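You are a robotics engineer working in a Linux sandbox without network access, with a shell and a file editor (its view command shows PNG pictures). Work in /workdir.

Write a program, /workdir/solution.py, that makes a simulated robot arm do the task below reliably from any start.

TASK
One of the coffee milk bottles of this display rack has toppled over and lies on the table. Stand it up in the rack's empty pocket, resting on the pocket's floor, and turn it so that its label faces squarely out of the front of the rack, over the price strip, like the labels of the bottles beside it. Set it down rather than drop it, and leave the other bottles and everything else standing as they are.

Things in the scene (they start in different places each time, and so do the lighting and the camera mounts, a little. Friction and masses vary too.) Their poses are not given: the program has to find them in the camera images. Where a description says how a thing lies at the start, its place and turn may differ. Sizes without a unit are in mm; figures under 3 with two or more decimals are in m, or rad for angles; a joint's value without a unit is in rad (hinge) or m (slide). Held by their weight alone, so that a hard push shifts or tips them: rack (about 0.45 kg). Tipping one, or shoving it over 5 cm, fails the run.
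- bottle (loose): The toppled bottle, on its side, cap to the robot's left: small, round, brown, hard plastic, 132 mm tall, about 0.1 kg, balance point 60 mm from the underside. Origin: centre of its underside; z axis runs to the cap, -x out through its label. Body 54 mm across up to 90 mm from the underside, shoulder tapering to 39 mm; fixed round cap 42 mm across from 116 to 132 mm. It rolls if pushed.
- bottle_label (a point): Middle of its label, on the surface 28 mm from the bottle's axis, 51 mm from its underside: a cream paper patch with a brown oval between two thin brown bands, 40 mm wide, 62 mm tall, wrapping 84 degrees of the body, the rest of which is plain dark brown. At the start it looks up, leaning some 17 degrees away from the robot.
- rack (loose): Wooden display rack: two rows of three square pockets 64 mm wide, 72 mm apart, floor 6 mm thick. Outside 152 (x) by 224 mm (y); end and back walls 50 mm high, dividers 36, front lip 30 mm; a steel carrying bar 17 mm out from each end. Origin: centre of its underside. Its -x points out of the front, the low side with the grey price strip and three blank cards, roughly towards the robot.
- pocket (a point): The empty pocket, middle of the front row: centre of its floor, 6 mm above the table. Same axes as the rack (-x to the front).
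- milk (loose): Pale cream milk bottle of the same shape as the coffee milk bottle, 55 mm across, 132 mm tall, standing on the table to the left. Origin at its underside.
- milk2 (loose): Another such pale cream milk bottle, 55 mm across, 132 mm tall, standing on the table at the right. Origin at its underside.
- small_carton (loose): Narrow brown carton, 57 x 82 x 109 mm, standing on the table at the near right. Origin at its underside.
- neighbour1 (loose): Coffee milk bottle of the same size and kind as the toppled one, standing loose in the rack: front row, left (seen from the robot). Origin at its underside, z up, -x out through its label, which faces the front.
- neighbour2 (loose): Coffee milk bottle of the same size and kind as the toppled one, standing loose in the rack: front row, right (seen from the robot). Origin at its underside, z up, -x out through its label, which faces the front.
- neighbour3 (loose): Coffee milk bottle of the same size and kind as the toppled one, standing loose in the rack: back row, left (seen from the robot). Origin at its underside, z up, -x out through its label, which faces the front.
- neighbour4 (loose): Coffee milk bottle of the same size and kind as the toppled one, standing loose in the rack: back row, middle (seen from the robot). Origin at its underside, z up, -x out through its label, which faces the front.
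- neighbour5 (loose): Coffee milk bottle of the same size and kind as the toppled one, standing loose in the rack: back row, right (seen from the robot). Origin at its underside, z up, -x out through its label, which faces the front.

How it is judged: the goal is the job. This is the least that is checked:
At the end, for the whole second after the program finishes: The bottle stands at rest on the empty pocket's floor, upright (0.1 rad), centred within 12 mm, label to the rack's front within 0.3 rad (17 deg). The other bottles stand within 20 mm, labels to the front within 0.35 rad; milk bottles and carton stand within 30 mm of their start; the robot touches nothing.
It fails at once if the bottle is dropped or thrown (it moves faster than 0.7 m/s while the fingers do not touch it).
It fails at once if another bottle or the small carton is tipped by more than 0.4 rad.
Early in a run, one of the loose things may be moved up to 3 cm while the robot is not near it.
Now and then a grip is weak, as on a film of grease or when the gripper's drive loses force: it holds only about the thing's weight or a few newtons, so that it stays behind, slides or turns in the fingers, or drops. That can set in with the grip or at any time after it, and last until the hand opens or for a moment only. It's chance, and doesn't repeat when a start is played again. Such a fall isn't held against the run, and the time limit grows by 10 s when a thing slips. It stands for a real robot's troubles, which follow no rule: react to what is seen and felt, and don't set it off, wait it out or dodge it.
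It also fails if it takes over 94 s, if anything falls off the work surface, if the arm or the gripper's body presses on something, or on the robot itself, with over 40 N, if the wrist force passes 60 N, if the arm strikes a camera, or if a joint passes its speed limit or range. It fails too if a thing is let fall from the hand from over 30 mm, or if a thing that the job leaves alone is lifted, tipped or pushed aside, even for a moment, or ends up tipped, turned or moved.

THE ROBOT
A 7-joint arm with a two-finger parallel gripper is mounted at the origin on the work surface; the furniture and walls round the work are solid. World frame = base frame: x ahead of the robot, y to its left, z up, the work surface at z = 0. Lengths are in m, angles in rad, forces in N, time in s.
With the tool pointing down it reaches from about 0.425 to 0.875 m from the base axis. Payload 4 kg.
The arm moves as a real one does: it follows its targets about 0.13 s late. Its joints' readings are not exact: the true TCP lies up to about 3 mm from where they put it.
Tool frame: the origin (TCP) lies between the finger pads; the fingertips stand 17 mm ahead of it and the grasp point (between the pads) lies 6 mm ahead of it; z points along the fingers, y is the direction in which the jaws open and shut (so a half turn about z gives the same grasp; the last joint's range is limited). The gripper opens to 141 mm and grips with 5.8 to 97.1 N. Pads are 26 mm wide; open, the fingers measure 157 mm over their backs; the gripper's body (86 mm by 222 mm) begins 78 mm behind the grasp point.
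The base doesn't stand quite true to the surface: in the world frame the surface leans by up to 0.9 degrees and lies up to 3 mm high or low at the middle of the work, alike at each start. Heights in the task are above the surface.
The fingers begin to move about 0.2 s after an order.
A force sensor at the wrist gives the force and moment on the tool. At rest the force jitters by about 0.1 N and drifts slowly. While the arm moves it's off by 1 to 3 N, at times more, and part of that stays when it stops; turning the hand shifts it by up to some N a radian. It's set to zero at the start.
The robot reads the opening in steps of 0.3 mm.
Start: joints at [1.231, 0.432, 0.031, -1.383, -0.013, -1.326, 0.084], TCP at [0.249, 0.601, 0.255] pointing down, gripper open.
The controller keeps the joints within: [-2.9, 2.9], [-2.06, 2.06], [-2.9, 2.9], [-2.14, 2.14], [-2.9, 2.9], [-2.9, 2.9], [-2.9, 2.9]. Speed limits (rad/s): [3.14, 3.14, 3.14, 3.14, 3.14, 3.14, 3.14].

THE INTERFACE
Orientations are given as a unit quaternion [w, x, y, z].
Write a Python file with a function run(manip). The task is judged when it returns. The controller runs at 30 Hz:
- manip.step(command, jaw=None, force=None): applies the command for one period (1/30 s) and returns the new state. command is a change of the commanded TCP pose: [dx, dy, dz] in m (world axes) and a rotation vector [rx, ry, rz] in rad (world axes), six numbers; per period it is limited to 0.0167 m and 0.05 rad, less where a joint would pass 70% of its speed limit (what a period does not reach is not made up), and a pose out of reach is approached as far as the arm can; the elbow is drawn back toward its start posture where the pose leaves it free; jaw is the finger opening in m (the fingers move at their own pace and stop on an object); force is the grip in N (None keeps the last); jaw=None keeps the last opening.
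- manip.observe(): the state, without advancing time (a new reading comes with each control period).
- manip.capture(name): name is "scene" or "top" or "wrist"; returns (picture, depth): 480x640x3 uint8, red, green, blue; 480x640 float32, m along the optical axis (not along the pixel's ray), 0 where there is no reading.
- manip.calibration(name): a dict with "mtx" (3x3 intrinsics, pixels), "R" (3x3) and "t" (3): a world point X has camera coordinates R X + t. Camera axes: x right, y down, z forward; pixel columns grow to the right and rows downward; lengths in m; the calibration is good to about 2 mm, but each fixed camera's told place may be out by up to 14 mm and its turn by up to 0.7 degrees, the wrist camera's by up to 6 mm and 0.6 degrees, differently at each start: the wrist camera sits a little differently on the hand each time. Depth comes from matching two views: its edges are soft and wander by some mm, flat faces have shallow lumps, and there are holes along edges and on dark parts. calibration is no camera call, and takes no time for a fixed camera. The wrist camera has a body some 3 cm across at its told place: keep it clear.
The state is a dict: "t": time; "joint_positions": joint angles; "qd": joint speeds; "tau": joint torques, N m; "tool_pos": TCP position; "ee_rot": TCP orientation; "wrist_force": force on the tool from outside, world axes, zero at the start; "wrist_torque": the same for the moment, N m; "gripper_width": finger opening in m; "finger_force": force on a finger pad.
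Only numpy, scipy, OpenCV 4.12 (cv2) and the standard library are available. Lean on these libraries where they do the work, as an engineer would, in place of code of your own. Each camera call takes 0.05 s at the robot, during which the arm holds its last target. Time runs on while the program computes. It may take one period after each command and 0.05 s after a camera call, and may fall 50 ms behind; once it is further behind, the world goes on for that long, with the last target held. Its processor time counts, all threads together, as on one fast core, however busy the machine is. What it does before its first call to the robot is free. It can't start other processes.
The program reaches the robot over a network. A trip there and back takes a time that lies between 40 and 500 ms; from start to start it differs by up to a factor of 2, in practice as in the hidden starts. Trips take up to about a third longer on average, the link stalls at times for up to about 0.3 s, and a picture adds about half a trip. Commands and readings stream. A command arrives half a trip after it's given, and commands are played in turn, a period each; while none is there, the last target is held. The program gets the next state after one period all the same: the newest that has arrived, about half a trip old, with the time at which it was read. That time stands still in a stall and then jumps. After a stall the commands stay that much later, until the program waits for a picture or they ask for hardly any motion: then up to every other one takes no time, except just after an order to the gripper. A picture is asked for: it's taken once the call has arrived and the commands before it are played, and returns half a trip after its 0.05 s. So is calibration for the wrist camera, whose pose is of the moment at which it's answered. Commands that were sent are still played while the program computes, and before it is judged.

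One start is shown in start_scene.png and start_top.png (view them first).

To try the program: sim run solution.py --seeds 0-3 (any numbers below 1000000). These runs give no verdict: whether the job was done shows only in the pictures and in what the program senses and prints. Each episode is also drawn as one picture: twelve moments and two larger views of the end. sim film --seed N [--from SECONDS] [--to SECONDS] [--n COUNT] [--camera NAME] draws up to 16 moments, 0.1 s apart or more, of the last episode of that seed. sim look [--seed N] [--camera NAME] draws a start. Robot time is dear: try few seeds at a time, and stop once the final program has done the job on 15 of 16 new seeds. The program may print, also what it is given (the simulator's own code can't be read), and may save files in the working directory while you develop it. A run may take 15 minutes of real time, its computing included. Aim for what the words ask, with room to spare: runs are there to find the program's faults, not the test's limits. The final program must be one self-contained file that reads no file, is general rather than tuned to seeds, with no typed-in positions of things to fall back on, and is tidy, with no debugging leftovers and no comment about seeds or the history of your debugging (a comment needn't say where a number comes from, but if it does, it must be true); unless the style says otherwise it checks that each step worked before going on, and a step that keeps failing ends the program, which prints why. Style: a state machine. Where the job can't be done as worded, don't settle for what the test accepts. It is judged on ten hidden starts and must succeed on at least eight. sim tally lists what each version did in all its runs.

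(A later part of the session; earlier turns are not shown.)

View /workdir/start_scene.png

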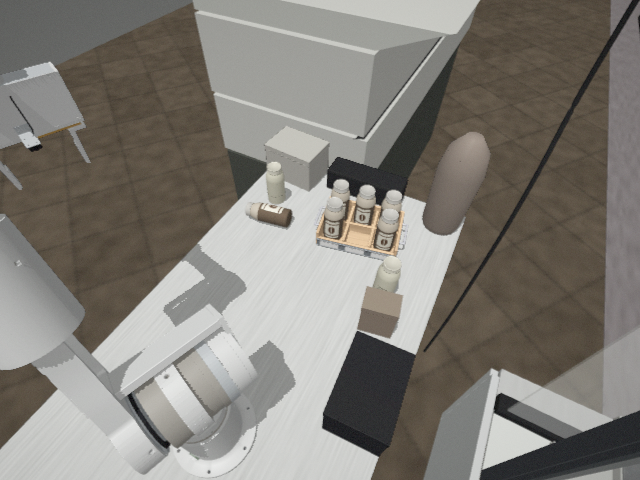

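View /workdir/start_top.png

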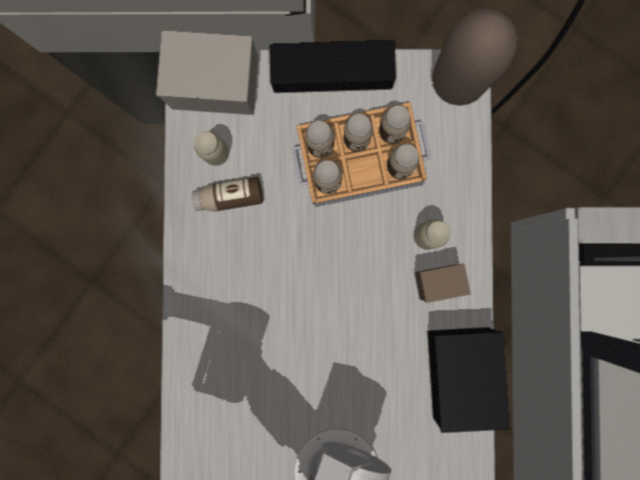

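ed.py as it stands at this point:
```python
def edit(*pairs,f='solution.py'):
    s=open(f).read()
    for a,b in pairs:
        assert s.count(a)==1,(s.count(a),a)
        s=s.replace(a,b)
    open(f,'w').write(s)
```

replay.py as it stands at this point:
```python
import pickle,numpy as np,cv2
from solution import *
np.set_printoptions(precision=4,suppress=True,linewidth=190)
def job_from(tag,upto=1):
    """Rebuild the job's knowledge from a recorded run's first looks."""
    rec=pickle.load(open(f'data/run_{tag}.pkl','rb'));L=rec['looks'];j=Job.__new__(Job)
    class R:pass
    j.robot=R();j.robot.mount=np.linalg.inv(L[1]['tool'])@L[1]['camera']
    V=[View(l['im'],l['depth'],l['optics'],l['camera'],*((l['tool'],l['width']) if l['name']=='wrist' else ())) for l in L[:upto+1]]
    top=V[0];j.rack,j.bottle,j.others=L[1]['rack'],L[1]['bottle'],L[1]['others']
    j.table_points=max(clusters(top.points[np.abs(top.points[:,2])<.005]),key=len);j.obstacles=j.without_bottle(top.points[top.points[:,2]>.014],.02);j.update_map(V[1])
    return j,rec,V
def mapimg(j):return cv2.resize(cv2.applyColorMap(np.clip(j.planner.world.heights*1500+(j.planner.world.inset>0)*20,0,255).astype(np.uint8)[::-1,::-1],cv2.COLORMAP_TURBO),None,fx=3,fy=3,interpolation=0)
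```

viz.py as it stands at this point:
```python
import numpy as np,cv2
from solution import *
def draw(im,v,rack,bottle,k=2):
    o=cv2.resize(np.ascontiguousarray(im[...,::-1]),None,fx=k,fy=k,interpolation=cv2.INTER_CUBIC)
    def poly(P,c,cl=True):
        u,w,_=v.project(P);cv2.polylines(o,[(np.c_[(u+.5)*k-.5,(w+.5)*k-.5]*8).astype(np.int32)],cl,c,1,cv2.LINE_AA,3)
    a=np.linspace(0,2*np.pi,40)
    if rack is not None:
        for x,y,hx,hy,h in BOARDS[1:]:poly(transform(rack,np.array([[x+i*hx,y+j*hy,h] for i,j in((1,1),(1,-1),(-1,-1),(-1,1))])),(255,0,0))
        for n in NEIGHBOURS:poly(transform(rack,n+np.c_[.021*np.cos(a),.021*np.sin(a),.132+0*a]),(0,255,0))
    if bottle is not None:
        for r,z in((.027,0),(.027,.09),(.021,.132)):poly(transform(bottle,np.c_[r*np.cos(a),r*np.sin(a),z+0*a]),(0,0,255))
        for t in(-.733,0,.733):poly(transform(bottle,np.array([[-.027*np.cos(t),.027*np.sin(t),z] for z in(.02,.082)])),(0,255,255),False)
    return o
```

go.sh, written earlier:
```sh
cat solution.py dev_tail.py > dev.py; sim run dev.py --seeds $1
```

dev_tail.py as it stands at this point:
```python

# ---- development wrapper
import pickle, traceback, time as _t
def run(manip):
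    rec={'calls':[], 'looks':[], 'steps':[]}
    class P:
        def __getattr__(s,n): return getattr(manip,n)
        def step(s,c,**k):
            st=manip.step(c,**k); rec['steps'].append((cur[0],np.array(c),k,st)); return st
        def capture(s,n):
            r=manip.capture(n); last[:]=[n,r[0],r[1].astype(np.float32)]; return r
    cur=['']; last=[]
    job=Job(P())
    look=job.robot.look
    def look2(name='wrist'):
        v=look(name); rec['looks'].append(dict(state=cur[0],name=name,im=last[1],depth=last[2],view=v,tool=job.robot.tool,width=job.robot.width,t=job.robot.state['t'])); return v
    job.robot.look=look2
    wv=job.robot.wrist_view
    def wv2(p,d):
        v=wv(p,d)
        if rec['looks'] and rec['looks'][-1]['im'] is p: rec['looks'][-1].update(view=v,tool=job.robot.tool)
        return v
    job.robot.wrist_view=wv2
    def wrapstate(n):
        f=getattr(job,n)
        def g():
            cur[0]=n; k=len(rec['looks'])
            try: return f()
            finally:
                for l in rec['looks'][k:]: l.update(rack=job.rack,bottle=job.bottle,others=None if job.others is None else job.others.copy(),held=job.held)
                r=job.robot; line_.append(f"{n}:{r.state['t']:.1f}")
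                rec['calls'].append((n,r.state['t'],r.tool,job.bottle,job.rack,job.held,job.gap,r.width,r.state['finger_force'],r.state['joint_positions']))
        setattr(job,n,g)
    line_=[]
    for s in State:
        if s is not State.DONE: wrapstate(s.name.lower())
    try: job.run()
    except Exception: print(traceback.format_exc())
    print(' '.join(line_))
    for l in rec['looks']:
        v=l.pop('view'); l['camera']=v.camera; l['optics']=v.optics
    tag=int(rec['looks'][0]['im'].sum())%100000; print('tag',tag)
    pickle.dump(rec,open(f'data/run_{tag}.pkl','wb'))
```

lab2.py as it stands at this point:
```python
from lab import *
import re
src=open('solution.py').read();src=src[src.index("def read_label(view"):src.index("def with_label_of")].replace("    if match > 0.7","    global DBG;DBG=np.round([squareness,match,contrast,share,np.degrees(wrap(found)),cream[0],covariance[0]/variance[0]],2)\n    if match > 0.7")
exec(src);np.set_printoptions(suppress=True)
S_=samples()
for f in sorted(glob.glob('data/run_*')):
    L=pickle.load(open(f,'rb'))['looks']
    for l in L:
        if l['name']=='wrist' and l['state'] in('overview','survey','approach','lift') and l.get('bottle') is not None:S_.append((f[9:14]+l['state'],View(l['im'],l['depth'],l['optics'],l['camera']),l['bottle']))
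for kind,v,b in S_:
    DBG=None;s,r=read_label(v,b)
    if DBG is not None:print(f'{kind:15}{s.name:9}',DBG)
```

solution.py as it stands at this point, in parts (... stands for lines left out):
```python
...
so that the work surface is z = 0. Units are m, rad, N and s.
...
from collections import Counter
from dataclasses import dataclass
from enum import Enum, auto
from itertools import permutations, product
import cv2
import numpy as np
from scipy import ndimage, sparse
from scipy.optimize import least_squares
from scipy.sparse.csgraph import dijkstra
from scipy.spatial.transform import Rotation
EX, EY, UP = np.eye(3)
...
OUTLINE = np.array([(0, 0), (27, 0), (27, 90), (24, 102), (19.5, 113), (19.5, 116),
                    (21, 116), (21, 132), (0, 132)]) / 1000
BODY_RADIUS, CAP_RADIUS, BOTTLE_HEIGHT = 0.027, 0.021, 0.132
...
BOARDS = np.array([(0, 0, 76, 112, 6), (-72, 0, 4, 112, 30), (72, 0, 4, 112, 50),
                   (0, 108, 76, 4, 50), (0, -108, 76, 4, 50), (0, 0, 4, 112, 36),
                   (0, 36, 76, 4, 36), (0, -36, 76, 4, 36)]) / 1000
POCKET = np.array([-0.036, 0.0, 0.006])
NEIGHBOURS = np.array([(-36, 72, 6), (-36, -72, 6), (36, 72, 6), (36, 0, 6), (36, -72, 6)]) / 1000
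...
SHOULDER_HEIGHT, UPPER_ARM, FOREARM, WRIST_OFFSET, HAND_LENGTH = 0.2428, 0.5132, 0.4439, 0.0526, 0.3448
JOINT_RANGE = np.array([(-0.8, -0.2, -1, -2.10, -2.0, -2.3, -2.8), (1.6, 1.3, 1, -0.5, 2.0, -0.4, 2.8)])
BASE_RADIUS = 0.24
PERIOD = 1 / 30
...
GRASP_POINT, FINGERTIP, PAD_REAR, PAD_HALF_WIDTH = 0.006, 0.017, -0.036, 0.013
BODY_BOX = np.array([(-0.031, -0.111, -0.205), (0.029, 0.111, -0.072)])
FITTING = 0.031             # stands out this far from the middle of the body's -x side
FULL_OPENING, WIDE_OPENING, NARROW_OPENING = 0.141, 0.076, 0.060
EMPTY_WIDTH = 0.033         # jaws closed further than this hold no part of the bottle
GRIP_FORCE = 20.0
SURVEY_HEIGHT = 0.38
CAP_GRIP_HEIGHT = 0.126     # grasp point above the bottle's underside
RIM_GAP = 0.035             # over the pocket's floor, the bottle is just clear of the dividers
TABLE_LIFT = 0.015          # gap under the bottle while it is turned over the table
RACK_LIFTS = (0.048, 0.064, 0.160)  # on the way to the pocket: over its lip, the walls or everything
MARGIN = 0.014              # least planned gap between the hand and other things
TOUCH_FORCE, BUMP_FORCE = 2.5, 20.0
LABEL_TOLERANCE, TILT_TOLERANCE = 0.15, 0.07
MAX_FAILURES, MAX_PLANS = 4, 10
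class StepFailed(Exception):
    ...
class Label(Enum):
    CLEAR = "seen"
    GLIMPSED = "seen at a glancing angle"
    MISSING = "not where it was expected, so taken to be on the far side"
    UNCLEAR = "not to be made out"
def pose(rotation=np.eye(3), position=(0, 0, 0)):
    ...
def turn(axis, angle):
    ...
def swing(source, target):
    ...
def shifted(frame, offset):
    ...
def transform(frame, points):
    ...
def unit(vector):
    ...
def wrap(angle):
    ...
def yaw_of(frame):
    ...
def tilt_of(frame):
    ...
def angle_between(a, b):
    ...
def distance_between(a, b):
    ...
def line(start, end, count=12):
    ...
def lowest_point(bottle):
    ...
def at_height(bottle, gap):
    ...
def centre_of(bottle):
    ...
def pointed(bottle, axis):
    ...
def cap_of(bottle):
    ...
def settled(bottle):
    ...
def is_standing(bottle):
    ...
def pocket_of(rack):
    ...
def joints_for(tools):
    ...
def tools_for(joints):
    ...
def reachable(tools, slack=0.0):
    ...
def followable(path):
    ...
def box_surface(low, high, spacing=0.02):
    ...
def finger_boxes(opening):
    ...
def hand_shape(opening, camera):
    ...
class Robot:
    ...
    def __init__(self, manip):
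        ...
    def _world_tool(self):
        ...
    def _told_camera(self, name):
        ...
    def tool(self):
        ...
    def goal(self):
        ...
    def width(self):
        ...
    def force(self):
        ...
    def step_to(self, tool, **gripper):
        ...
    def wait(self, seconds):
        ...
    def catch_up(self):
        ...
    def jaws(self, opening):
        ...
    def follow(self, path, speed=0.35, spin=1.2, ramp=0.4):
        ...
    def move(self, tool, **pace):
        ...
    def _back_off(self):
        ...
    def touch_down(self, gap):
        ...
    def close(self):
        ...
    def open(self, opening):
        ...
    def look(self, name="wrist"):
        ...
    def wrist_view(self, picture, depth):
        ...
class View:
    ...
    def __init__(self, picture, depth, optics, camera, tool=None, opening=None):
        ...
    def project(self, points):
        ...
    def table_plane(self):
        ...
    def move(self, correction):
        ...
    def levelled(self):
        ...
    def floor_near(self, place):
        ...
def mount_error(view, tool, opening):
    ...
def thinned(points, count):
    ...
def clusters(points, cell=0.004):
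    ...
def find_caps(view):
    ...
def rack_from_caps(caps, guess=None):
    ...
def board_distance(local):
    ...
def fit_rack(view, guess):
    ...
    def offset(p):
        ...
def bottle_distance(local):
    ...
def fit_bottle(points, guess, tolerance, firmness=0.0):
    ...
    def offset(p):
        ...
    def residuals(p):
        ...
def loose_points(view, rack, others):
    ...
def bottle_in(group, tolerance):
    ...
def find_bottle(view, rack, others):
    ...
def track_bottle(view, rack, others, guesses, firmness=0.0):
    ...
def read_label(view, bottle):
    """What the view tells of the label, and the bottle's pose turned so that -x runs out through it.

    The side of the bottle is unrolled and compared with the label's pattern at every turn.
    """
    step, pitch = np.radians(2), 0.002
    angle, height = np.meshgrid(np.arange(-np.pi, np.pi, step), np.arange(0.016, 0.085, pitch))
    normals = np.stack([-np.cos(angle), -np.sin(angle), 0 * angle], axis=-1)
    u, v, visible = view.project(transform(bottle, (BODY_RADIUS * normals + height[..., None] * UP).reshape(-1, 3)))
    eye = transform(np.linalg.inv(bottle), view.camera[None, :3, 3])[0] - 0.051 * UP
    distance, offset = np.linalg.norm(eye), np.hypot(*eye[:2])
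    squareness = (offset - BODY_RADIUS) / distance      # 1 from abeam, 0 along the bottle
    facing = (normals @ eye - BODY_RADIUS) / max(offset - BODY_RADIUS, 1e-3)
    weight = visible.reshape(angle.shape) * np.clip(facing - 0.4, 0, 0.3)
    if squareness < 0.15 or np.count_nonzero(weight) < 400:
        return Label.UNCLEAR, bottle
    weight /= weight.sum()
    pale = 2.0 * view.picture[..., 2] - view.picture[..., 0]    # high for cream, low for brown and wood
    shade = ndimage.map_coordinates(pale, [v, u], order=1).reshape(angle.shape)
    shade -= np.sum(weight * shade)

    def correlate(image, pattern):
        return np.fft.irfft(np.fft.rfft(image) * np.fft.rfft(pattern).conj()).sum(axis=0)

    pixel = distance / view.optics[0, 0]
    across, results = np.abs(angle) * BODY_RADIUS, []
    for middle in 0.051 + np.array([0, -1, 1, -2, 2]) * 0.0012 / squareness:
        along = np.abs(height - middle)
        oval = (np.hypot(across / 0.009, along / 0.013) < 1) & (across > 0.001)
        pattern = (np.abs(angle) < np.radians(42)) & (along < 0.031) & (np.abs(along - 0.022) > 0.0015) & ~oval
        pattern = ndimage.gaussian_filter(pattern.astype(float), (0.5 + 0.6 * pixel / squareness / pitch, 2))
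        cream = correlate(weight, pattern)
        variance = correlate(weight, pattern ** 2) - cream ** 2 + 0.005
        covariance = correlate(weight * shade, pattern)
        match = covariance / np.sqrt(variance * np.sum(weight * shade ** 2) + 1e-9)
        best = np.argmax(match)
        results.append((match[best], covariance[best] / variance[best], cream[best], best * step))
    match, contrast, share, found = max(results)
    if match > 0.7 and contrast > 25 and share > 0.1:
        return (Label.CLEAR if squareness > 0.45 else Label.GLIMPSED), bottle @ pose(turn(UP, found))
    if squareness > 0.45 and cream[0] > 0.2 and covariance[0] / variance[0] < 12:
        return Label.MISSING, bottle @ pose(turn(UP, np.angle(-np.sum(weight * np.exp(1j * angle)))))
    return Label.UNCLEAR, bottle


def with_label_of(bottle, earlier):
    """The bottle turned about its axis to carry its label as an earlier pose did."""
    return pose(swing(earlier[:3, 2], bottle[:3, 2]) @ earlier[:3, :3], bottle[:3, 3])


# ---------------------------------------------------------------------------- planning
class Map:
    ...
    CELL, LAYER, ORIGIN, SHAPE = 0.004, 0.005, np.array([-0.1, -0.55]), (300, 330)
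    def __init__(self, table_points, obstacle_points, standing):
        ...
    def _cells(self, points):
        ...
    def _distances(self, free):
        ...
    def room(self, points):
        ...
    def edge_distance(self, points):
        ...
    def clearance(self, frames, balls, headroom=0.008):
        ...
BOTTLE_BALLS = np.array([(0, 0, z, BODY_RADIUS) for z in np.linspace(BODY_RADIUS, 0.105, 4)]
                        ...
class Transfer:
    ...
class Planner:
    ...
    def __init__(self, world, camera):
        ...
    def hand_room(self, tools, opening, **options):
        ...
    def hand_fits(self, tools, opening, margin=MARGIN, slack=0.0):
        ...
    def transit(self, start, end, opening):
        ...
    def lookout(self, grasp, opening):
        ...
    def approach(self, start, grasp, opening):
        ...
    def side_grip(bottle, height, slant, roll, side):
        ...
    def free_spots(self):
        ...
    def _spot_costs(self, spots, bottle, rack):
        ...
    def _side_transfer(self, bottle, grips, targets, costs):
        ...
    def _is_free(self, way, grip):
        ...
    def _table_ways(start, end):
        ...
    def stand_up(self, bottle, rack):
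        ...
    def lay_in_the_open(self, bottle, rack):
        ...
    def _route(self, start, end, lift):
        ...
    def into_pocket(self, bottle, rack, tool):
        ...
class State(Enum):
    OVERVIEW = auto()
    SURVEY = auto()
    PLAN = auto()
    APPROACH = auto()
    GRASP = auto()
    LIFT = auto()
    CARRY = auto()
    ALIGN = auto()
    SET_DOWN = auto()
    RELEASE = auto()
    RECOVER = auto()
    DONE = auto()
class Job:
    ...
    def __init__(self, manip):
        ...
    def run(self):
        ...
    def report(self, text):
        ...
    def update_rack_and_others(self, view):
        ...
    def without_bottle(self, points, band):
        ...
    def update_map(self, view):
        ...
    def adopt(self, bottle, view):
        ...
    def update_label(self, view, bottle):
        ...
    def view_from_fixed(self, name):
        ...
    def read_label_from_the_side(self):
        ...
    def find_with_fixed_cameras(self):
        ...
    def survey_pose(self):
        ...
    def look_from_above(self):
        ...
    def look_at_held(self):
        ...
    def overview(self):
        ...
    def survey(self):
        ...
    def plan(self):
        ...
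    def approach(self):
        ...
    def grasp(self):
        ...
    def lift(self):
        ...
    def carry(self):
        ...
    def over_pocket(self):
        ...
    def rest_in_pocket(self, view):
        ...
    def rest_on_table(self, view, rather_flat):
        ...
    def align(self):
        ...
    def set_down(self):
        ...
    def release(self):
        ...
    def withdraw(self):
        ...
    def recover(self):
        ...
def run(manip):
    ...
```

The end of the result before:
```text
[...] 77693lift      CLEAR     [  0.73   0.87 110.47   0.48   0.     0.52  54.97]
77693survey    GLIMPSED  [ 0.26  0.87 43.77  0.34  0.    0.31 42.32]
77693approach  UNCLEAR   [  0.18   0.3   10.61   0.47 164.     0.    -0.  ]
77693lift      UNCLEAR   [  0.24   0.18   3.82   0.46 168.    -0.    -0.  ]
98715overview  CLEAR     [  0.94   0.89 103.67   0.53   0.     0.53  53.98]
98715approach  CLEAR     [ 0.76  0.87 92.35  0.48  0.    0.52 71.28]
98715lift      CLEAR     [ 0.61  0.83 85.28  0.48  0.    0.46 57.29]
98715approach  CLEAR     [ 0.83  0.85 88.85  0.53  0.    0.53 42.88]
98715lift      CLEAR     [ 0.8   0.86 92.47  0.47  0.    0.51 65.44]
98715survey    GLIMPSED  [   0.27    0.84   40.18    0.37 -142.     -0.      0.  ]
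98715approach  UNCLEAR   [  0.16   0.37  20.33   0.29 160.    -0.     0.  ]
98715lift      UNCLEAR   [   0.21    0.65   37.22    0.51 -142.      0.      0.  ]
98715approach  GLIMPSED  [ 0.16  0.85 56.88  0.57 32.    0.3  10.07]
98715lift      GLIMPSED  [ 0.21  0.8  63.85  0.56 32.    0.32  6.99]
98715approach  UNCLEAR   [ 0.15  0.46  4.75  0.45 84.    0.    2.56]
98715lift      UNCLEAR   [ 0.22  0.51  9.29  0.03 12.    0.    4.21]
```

```bash
cd /workdir; python3 - <<'E'
from ed import edit
s=open('solution.py').read()
def cut(a,b):return s[s.index(a):s.index(b)]
edit((cut("    across, results = ","def with_label_of"),'''    across = np.abs(angle) * BODY_RADIUS
    along = np.abs(height - 0.051 - np.arange(-2, 3)[:, None, None] * 0.0012 / squareness)   # five heights are tried
    oval = (np.hypot(across / 0.009, along / 0.013) < 1) & (across > 0.001)
    patterns = (np.abs(angle) < np.radians(42)) & (along < 0.031) & (np.abs(along - 0.022) > 0.0015) & ~oval
    patterns = ndimage.gaussian_filter(patterns.astype(float), (0, 0.5 + 0.6 * pixel / squareness / pitch, 2))
    cream = correlate(weight, patterns)
    variance = correlate(weight, patterns ** 2) - cream ** 2 + 0.005
    contrast = correlate(weight * shade, patterns) / variance
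    match = contrast * np.sqrt(variance / (np.sum(weight * shade ** 2) + 1e-9))
    best = np.unravel_index(np.argmax(match), match.shape)
    square = squareness > 0.45
    if match[best] > 0.68 and contrast[best] > 25 and cream[best] > 0.1:
        return (Label.CLEAR if square else Label.GLIMPSED), bottle @ pose(turn(UP, best[1] * step))
    if square and cream[:, 0].min() > 0.2 and contrast[:, 0].max() < 15:
        return Label.MISSING, bottle @ pose(turn(UP, np.angle(-np.sum(weight * np.exp(1j * angle)))))
    return Label.UNCLEAR, bottle


'''),("conj()).sum(axis=0)","conj()).sum(axis=-2)"))
edit(("    try: job.run()\n","    try: job.run()\n"),
("""    print(' '.join(line_))
""","""    print(' '.join(line_))
    ff=[(n,s['finger_force']) for n,c,k,s in rec['steps'] if n in('lift','carry','align','set_down')]
    print('min grip force',min(ff,key=lambda x:x[1]) if ff else None)
    H=[c for c in rec['calls'] if c[0] in('lift','align')]
    print('held change lift->align mm',[np.round((b[5]-a[5])[:3,3]*1e3,1).tolist() for a,b in zip(H,H[1:]) if (a[0],b[0])==('lift','align')])
"""),
("            st=manip.step(c,**k);","            if manip.observe()['t']>92.5 and not saved: save()\n            st=manip.step(c,**k);"),
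("    cur=['']; last=[]\n","""    cur=['']; last=[]; saved=[]
    def save():
        saved.append(1); out=dict(rec,looks=[dict({k:x for k,x in l.items() if k!='view'},camera=l['view'].camera,optics=l['view'].optics) for l in rec['looks']])
        tag=int(rec['looks'][0]['im'].sum())%100000; print('tag',tag); pickle.dump(out,open(f'data/run_{tag}.pkl','wb'))
"""),f='dev_tail.py')
t=open('dev_tail.py').read();t=t[:t.index("    for l in rec['looks']:\n        v=l.pop")]+"    save()\n";open('dev_tail.py','w').write(t)
E
sed -i 's/^src=.*//; s/^exec(src);//; s/DBG=None;s,r=read_label(v,b)/s,r=read_label(v,b)/; s/    if DBG is not None:print.*/    print(kind,s.name,round(np.degrees(angle_between(r,b))),end=" | ")/' lab2.py; python3 lab2.py; echo; python3 - <<'E'
import pickle,numpy as np
np.set_printoptions(precision=1,suppress=True)
r=pickle.load(open('/workdir/data/run_98715.pkl','rb'))
for c in r['calls']:
    if c[0] in('grasp','lift','align','set_down'):print(c[0],round(c[1],1),c[5][:3,3]*1e3,c[8])
import itertools
for n,g in itertools.groupby(r['steps'],lambda x:x[0]):
    g=list(g)
    if n in('lift','carry','align','set_down'):print(n,round(g[0][3]['t'],1),round(min(x[3]['finger_force'] for x in g),1),round(max(x[3]['wrist_force'][2] for x in g),1),end=' | ')
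E
sh go.sh 0; sh go.sh 100-104
```

```text
nb CLEAR 0 | nb CLEAR 4 | nb CLEAR 4 | nb CLEAR 0 | nb CLEAR 6 | nb CLEAR 2 | nb CLEAR 2 | nb CLEAR 0 | nb CLEAR 6 | nb CLEAR 2 | nb CLEAR 4 | nb CLEAR 0 | nb0 CLEAR 2 | nb0 CLEAR 8 | nb0 CLEAR 4 | nb0 CLEAR 4 | nb0 CLEAR 2 | nb0 CLEAR 6 | sc25555 CLEAR 0 | sc45950 CLEAR 0 | sc71585 CLEAR 2 | sc73665 CLEAR 2 | sc77693 CLEAR 0 | sc98715 UNCLEAR 0 | sc98715 CLEAR 0 | sc98715 CLEAR 2 | 25555overview CLEAR 0 | 25555approach CLEAR 2 | 25555lift CLEAR 0 | 25555approach CLEAR 0 | 25555lift CLEAR 0 | 25555survey GLIMPSED 0 | 25555approach UNCLEAR 0 | 25555lift GLIMPSED 0 | 25555survey UNCLEAR 0 | 45950overview CLEAR 0 | 45950approach CLEAR 0 | 45950approach CLEAR 0 | 45950lift CLEAR 0 | 45950approach CLEAR 0 | 45950lift CLEAR 2 | 45950survey GLIMPSED 0 | 45950approach UNCLEAR 0 | 45950lift UNCLEAR 0 | 45950survey UNCLEAR 0 | 71585overview CLEAR 0 | 71585approach CLEAR 0 | 71585lift CLEAR 0 | 71585survey UNCLEAR 0 | 71585approach UNCLEAR 0 | 71585lift UNCLEAR 0 | 71585survey UNCLEAR 0 | 73665overview CLEAR 0 | 73665approach CLEAR 0 | 73665approach CLEAR 0 | 73665lift CLEAR 0 | 73665survey UNCLEAR 0 | 73665approach UNCLEAR 0 | 73665lift UNCLEAR 0 | 73665survey UNCLEAR 0 | 77693overview CLEAR 0 | 77693approach CLEAR 0 | 77693lift CLEAR 0 | 77693survey GLIMPSED 0 | 77693approach UNCLEAR 0 | 77693lift UNCLEAR 0 | 77693survey UNCLEAR 0 | 98715overview CLEAR 0 | 98715approach CLEAR 0 | 98715lift CLEAR 0 | 98715approach CLEAR 0 | 98715lift CLEAR 0 | 98715survey GLIMPSED 142 | 98715approach UNCLEAR 0 | 98715lift UNCLEAR 0 | 98715survey UNCLEAR 0 | 98715approach GLIMPSED 32 | 98715lift GLIMPSED 32 | 98715survey UNCLEAR 0 | 98715approach UNCLEAR 0 | 98715lift UNCLEAR 0 | 98715survey UNCLEAR 0 | 
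grasp 9.8 [ 55.9  -0.2 -14. ] 19.996414273045957
lift 11.3 [ 56.8   0.1 -12.7] 19.99789888970554
align 13.4 [ 56.8  -0.1 -12.7] 19.99804759165272
set_down 16.0 [ 56.8  -0.1 -12.7] 19.99975683633238
grasp 22.4 [52.1 -0.7 49.9] 19.96267342569361
lift 24.0 [52.4  0.1 51.2] 19.974419777529135
align 27.3 [52.4  0.  51.1] 19.971398807285468
set_down 29.8 [52.4  0.  51.1] 19.995112158358097
grasp 38.0 [  2.4   1.2 130.8] 19.77780826666276
lift 39.4 [  2.1  -2.  130. ] 19.77831755655643
align 48.6 [  1.9  -2.  130. ] 19.77890877322352
set_down 52.4 [  1.9  -2.  130. ] 20.028273494808673
grasp 60.4 [  0.   0. 132.] 20.000225155391913
lift 61.8 [  1.5   0.5 131. ] 19.99981148832987
align 68.8 [  2.2   0.9 130.9] 20.0001308651645
set_down 72.4 [  2.2   0.9 130.9] 20.00751795125325
grasp 82.1 [  0.2   0.2 131.8] 20.000147223472595
lift 83.6 [  0.6  -0.2 131.5] 19.999725222587585
align 87.0 [  0.8  -1.6 131.5] 19.9998477101326
set_down 90.6 [  0.8  -1.6 131.5] 20.000057816505432
lift 9.9 20.0 1.7 | carry 11.4 20.0 -0.2 | align 12.4 20.0 -1.6 | set_down 13.4 20.0 1.3 | lift 22.5 20.0 2.5 | carry 24.1 20.0 0.9 | align 26.2 20.0 -0.5 | set_down 27.4 20.0 0.4 | lift 38.1 19.8 -0.7 | carry 39.5 19.8 0.9 | align 43.1 19.8 0.5 | set_down 48.7 19.8 10.3 | lift 60.4 20.0 5.7 | carry 61.9 20.0 0.1 | align 65.5 20.0 0.6 | set_down 68.9 20.0 13.6 | lift 82.2 20.0 3.7 | carry 83.6 20.0 -0.9 | align 84.8 20.0 -0.2 | set_down 87.0 20.0 9.9 | seed 0: ran (41.22 s, 1.21 s of it while the program computed)
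  peaks (forces smoothed over 0.04 s; joint_speed as a share of its limit): {'wrist_N': 14.71, 'joint_speed': 0.51}
  printed:
    [  4.2 s] Bottle at [0.456 0.09  0.027]: going to stand it up
    [ 20.2 s] Bottle at [0.441 0.11  0.065]: going to put it in the pocket
    [ 39.0 s] In the pocket: 5.3 mm off centre, label -0.4 deg off (seen)
    [ 39.0 s] Done: the bottle stands in the pocket with its label to the front.
    overview:4.2 plan:4.2 approach:7.0 grasp:9.6 lift:11.0 carry:13.3 align:14.4 set_down:16.7 release:18.2 survey:20.2 plan:20.2 approach:22.5 grasp:24.7 lift:26.3 carry:29.3 align:31.5 set_down:35.3 release:36.5 survey:39.0
    min grip force ('carry', 19.990328021394816)
    held change lift->align mm [[-0.9, -0.1, -1.1], [0.3, -0.7, 0.1]]
    tag 73574
seed 0 drawn, picture: /workdir/pics/film_18_0.png
1 run
seed 100: ran (41.03 s, 1.88 s of it while the program computed)
  peaks (forces smoothed over 0.04 s; joint_speed as a share of its limit): {'wrist_N': 8.9, 'joint_speed': 0.52}
  printed:
    [  3.6 s] Bottle at [0.504 0.218 0.027]: going to stand it up
    [  6.3 s] Things have shifted
    [  6.3 s] Bottle at [0.515 0.234 0.028]: going to stand it up
    [ 21.8 s] Bottle at [0.471 0.139 0.064]: going to put it in the pocket
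    [ 39.0 s] In the pocket: 1.6 mm off centre, label -2.1 deg off (seen)
    [ 39.0 s] Done: the bottle stands in the pocket with its label to the front.
    overview:3.6 plan:3.6 approach:6.3 plan:6.3 approach:8.0 grasp:10.4 lift:11.8 carry:14.2 align:15.1 set_down:17.7 release:19.1 survey:21.8 plan:21.8 approach:23.9 grasp:26.0 lift:27.5 carry:30.5 align:32.2 set_down:35.6 release:36.7 survey:39.0
    min grip force ('carry', 11.060360223054886)
    held change lift->align mm [[-0.3, -0.3, -0.0], [-0.6, -0.6, 4.0]]
    tag 12064
seed 101: stopped at 94.01 s: out of time (94.01 s, 3.9 s of it while the program computed)
  peaks (forces smoothed over 0.04 s; joint_speed as a share of its limit): {'wrist_N': 10.43, 'joint_speed': 0.39}
  printed:
    [  3.7 s] Bottle at [0.645 0.28  0.064]: going to put it in the pocket
    [ 25.7 s] In the pocket: 5.7 mm off centre, label -172.7 deg off (not where it was expected, so taken to be on the far side)
    [ 25.7 s] Bottle at [ 0.469 -0.161  0.069]: going to put it in the pocket
    [ 44.8 s] In the pocket: 9.0 mm off centre, label -89.3 deg off (not to be made out)
    [ 44.8 s] Bottle at [ 0.481 -0.167  0.069]: going to put it in the pocket
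    [ 62.3 s] In the pocket: 9.1 mm off centre, label -171.2 deg off (not where it was expected, so taken to be on the far side)
    [ 62.3 s] Bottle at [ 0.477 -0.154  0.069]: going to put it in the pocket
    [ 81.2 s] In the pocket: 9.4 mm off centre, label -173.4 deg off (not where it was expected, so taken to be on the far side)
    [ 81.2 s] Bottle at [ 0.474 -0.17   0.069]: going to put it in the pocket
    tag 96380
seed 102: ran (41.17 s, 1.47 s of it while the program computed)
  peaks (forces smoothed over 0.04 s; joint_speed as a share of its limit): {'wrist_N': 13.21, 'joint_speed': 0.51}
  printed:
    [  3.7 s] Bottle at [0.415 0.23  0.026]: going to stand it up
    [ 21.8 s] Bottle at [0.41  0.165 0.063]: going to put it in the pocket
    [ 39.0 s] In the pocket: 4.7 mm off centre, label 4.5 deg off (seen)
    [ 39.0 s] Done: the bottle stands in the pocket with its label to the front.
    overview:3.7 plan:3.7 approach:6.8 grasp:9.3 lift:10.7 carry:13.7 align:14.9 set_down:17.8 release:19.3 survey:21.8 plan:21.8 approach:23.8 grasp:26.1 lift:27.4 carry:29.8 align:31.9 set_down:35.6 release:36.8 survey:39.0
    min grip force ('lift', 9.318655387032777)
    held change lift->align mm [[-0.2, -0.2, -0.6], [0.5, 0.2, 0.0]]
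    tag 64913
seed 103: ran (42.51 s, 1.53 s of it while the program computed)
  peaks (forces smoothed over 0.04 s; joint_speed as a share of its limit): {'wrist_N': 11.55, 'joint_speed': 0.51}
  printed:
    [  3.5 s] Bottle at [0.538 0.24  0.026]: going to stand it up
    [ 20.1 s] Bottle at [0.471 0.165 0.064]: going to put it in the pocket
    [ 40.4 s] In the pocket: 0.9 mm off centre, label -0.6 deg off (seen)
    [ 40.4 s] Done: the bottle stands in the pocket with its label to the front.
    overview:3.5 plan:3.5 approach:6.7 grasp:9.1 lift:10.4 carry:12.8 align:13.8 set_down:16.0 release:17.5 survey:20.1 plan:20.1 approach:22.1 grasp:24.2 lift:25.6 carry:29.4 align:33.5 set_down:37.1 release:38.3 survey:40.4
    min grip force ('set_down', 19.979162947274745)
    held change lift->align mm [[0.4, -0.2, -0.0], [-0.1, -0.5, 0.0]]
    tag 75340
seed 104: ran (42.94 s, 1.27 s of it while the program computed)
  peaks (forces smoothed over 0.04 s; joint_speed as a share of its limit): {'wrist_N': 16.47, 'joint_speed': 0.52}
  printed:
    [  4.1 s] Bottle at [0.46  0.183 0.026]: going to stand it up
    [  7.2 s] Things have shifted
    [  7.2 s] Bottle at [0.438 0.169 0.028]: going to stand it up
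    [ 22.4 s] Bottle at [0.414 0.169 0.065]: going to put it in the pocket
    [ 40.8 s] In the pocket: 1.9 mm off centre, label 0.5 deg off (seen)
    [ 40.8 s] Done: the bottle stands in the pocket with its label to the front.
    overview:4.1 plan:4.1 approach:7.2 plan:7.2 approach:8.7 grasp:11.3 lift:12.7 carry:14.7 align:15.9 set_down:18.2 release:19.7 survey:22.4 plan:22.4 approach:24.8 grasp:27.0 lift:28.6 carry:31.4 align:33.5 set_down:37.4 release:38.6 survey:40.8
    min grip force ('carry', 19.966868596852976)
    held change lift->align mm [[-0.5, 0.1, -0.8], [-1.2, 0.8, 0.1]]
    tag 57281
seed 100 drawn, picture: /workdir/pics/film_23_100.png
seed 101 drawn, picture: /workdir/pics/film_23_101.png
seed 102 drawn, picture: /workdir/pics/film_23_102.png
seed 103 drawn, picture: /workdir/pics/film_23_103.png
seed 104 drawn, picture: /workdir/pics/film_23_104.png
5 run
```

```bash
cd /workdir; python3 - <<'E'
from replay import *
from viz import draw
rec=pickle.load(open('data/run_96380.pkl','rb'));L=rec['looks']
l=L[0];top=View(l['im'],l['depth'],l['optics'],l['camera']);print(find_caps(top),l['others'])
tops=top.points[np.abs(top.points[:,2]-.137)<.013]
for g in clusters(tops):
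    if len(g)>20:
        flat=g[g[:,2]>np.percentile(g[:,2],70)-.004,:2];print(len(g),g.mean(0),2*np.sqrt(np.linalg.eigvalsh(np.cov(flat.T)))/.021)
O=[L[0]['im'][...,::-1],L[1]['im'][...,::-1]];Z=[]
for tag in(73574,64913):
    rec=pickle.load(open(f'data/run_{tag}.pkl','rb'));L=rec['looks']
    for l in L[-4:-1]:
        v=View(l['im'],l['depth'],l['optics'],l['camera'],l['tool'],l['width']);r=fit_rack(v,l['rack']);b=track_bottle(v,r,l['others'],[l['bottle']],.01)
        c=find_caps(v);iv=np.linalg.inv(r)
        print(tag,l['state'],'base',(iv@b)[:3,3]-POCKET,'cap',cap_of(iv@b)-POCKET,'tool',l['tool'][:3,3],'caps',np.array([x for x in (transform(iv,np.c_[c,0*c[:,0]])[:,None]-np.vstack([NEIGHBOURS,POCKET]))[...,:2].reshape(-1,2) if np.linalg.norm(x)<.02]).ravel().round(4)*1e3)
        o=draw(l['im'],v,r,b,3);Z.append(o[300:940,640:1280] if l['state']=='survey' else o[450:1090,640:1280])
    print([(n,round(s['t'],1),(s['tool_pos']*1e3).round(1).tolist(),s['wrist_force'].round(1).tolist()) for n,c,k,s in rec['steps'] if s['t']>31.5 and n in('set_down','release')][::9])
cv2.imwrite('m.png',np.vstack([np.hstack(O+[O[0]*0]),np.hstack(Z[:3]),np.hstack(Z[3:])]))
E
```

View /workdir/m.png

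```text
[[ 0.3591 -0.0487]
 [ 0.4718 -0.0891]
 [ 0.4837 -0.2346]
 [ 0.5474 -0.1591]
 [ 0.5466 -0.0888]
 [ 0.5545 -0.2294]] [[ 0.4716 -0.0922]
 [ 0.4791 -0.236 ]
 [ 0.5435 -0.0884]
 [ 0.5473 -0.1603]
 [ 0.551  -0.2323]
 [ 0.3605 -0.0464]]
203 [ 0.1386 -0.5704  0.1275] [0.1689 3.7844]
125 [ 0.2396 -0.5617  0.1366] [0.1236 0.8019]
307 [ 0.36   -0.0479  0.1306] [0.7558 0.8604]
333 [ 0.4722 -0.0882  0.1353] [0.7686 0.846 ]
324 [ 0.4845 -0.2335  0.1339] [0.7214 0.931 ]
287 [ 0.5475 -0.1581  0.1356] [0.7267 0.8174]
283 [ 0.546  -0.0883  0.1357] [0.7136 0.7904]
289 [ 0.5538 -0.2283  0.1361] [0.7141 0.7918]
255 [0.6407 0.2761 0.131 ] [0.6613 0.8176]
325 [0.7538 0.2398 0.1253] [1.618  3.7354]
968 [0.8567 0.3302 0.1344] [ 0.2579 17.0688]
73574 align base [-0.001   0.0018  0.0422] cap [-0.0007  0.0015  0.1742] tool [ 0.5618 -0.0828  0.1803] caps [2.4 3.9 1.2 3.5 1.4 0.3]
73574 align base [-0.0004 -0.0015  0.0351] cap [-0.0001 -0.0013  0.1671] tool [ 0.5618 -0.0843  0.1732] caps [2.4 3.5 1.5 3.3 1.5 0. ]
73574 survey base [ 0.0006 -0.0033 -0.0011] cap [ 0.0022 -0.0046  0.1309] tool [ 0.5675 -0.0963  0.3808] caps [ 2.9  2.3  1.7 -3.5  4.   0.2  0.  -0.2  2.9 -0.   3.3 -3.4]
[('set_down', 31.6, [560.2, -84.3, 172.3], [-0.5, -0.0, -1.1]), ('set_down', 31.8, [560.3, -84.3, 172.3], [-0.2, 0.0, -0.9]), ('set_down', 32.2, [560.2, -84.3, 171.0], [-0.5, -0.0, -0.7]), ('set_down', 32.5, [560.3, -84.3, 166.0], [-0.5, 0.5, -0.3]), ('set_down', 32.8, [560.4, -84.3, 158.9], [-0.7, -0.2, -0.6]), ('set_down', 33.1, [560.5, -84.3, 152.6], [-0.6, 0.5, -0.9]), ('set_down', 33.4, [560.5, -84.3, 146.4], [-0.9, -0.2, -0.6]), ('set_down', 33.7, [560.5, -84.3, 141.6], [-0.4, -0.2, -0.7]), ('set_down', 34.0, [560.6, -84.3, 139.4], [-0.6, -0.1, -0.7]), ('set_down', 34.3, [560.6, -84.3, 137.8], [-0.7, -0.1, -1.1]), ('set_down', 34.6, [560.7, -84.4, 137.0], [-1.6, 0.3, 3.8]), ('release', 35.3, [561.0, -84.2, 136.9], [-2.6, 0.7, 13.2]), ('release', 35.5, [560.9, -84.2, 136.9], [-2.2, 0.6, 12.7]), ('release',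 35.9, [561.0, -84.0, 136.1], [-0.7, 0.2, -0.2]), ('release', 36.2, [559.7, -84.8, 136.2], [-0.8, -0.3, 0.1]), ('release', 36.5, [558.7, -84.3, 143.1], [0.4, -0.4, -1.9])]
64913 align base [-0.0027 -0.0019  0.0442] cap [-0.0009 -0.0029  0.1762] tool [ 0.497  -0.0129  0.1801] caps [ 3.  -0.2  1.8 -0.9  2.  -0.7]
64913 align base [ 0.0019 -0.0002  0.0345] cap [ 0.0004 -0.0005  0.1665] tool [ 0.4992 -0.0108  0.1705] caps [ 2.6 -0.2  2.1 -0.1  1.8 -0.1]
64913 survey base [ 0.0025 -0.0004 -0.0011] cap [ 0.0032 -0.0031  0.1309] tool [ 0.505  -0.0159  0.3803] caps [ 4.8  0.   2.7 -2.3  3.7 -1.6  2.9 -0.5  3.3 -1.2  3.5 -1.5]
[('set_down', 32.0, [496.6, -9.2, 172.5], [0.3, -0.1, -1.3]), ('set_down', 32.2, [496.6, -9.2, 172.4], [0.3, -0.2, -1.1]), ('set_down', 32.6, [496.8, -9.2, 170.6], [-0.1, -0.1, -1.1]), ('set_down', 32.9, [496.8, -9.3, 163.7], [0.3, 0.2, -0.8]), ('set_down', 33.2, [496.9, -9.5, 157.0], [0.8, 0.4, -1.2]), ('set_down', 33.5, [497.0, -9.7, 150.4], [0.3, 0.4, -1.2]), ('set_down', 33.7, [497.1, -9.6, 144.8], [0.3, -0.6, -1.3]), ('set_down', 34.1, [497.1, -9.5, 141.5], [0.2, -0.5, -1.6]), ('set_down', 34.4, [497.1, -9.5, 140.0], [0.3, -0.1, -1.0]), ('set_down', 34.7, [497.1, -9.4, 138.5], [0.2, -0.2, -1.2]), ('set_down', 35.0, [497.1, -9.3, 137.0], [0.2, -0.0, -1.6]), ('set_down', 35.3, [497.3, -9.9, 136.6], [-2.0, -0.5, 9.2]), ('release', 35.8, [497.7, -9.9, 136.6], [-2.6, -0.7, 12.7]), ('release', 36.1, [498.1, -9.3, 136.0], [-0.3, 0.1, 0.3]), ('release', 36.4, [497.3, -9.2, 135.8], [-0.7, -0.4, 0.3]), ('release', 36.7, [494.2, -9.4, 141.1], [-0.2, -1.1, -1.1])]
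```

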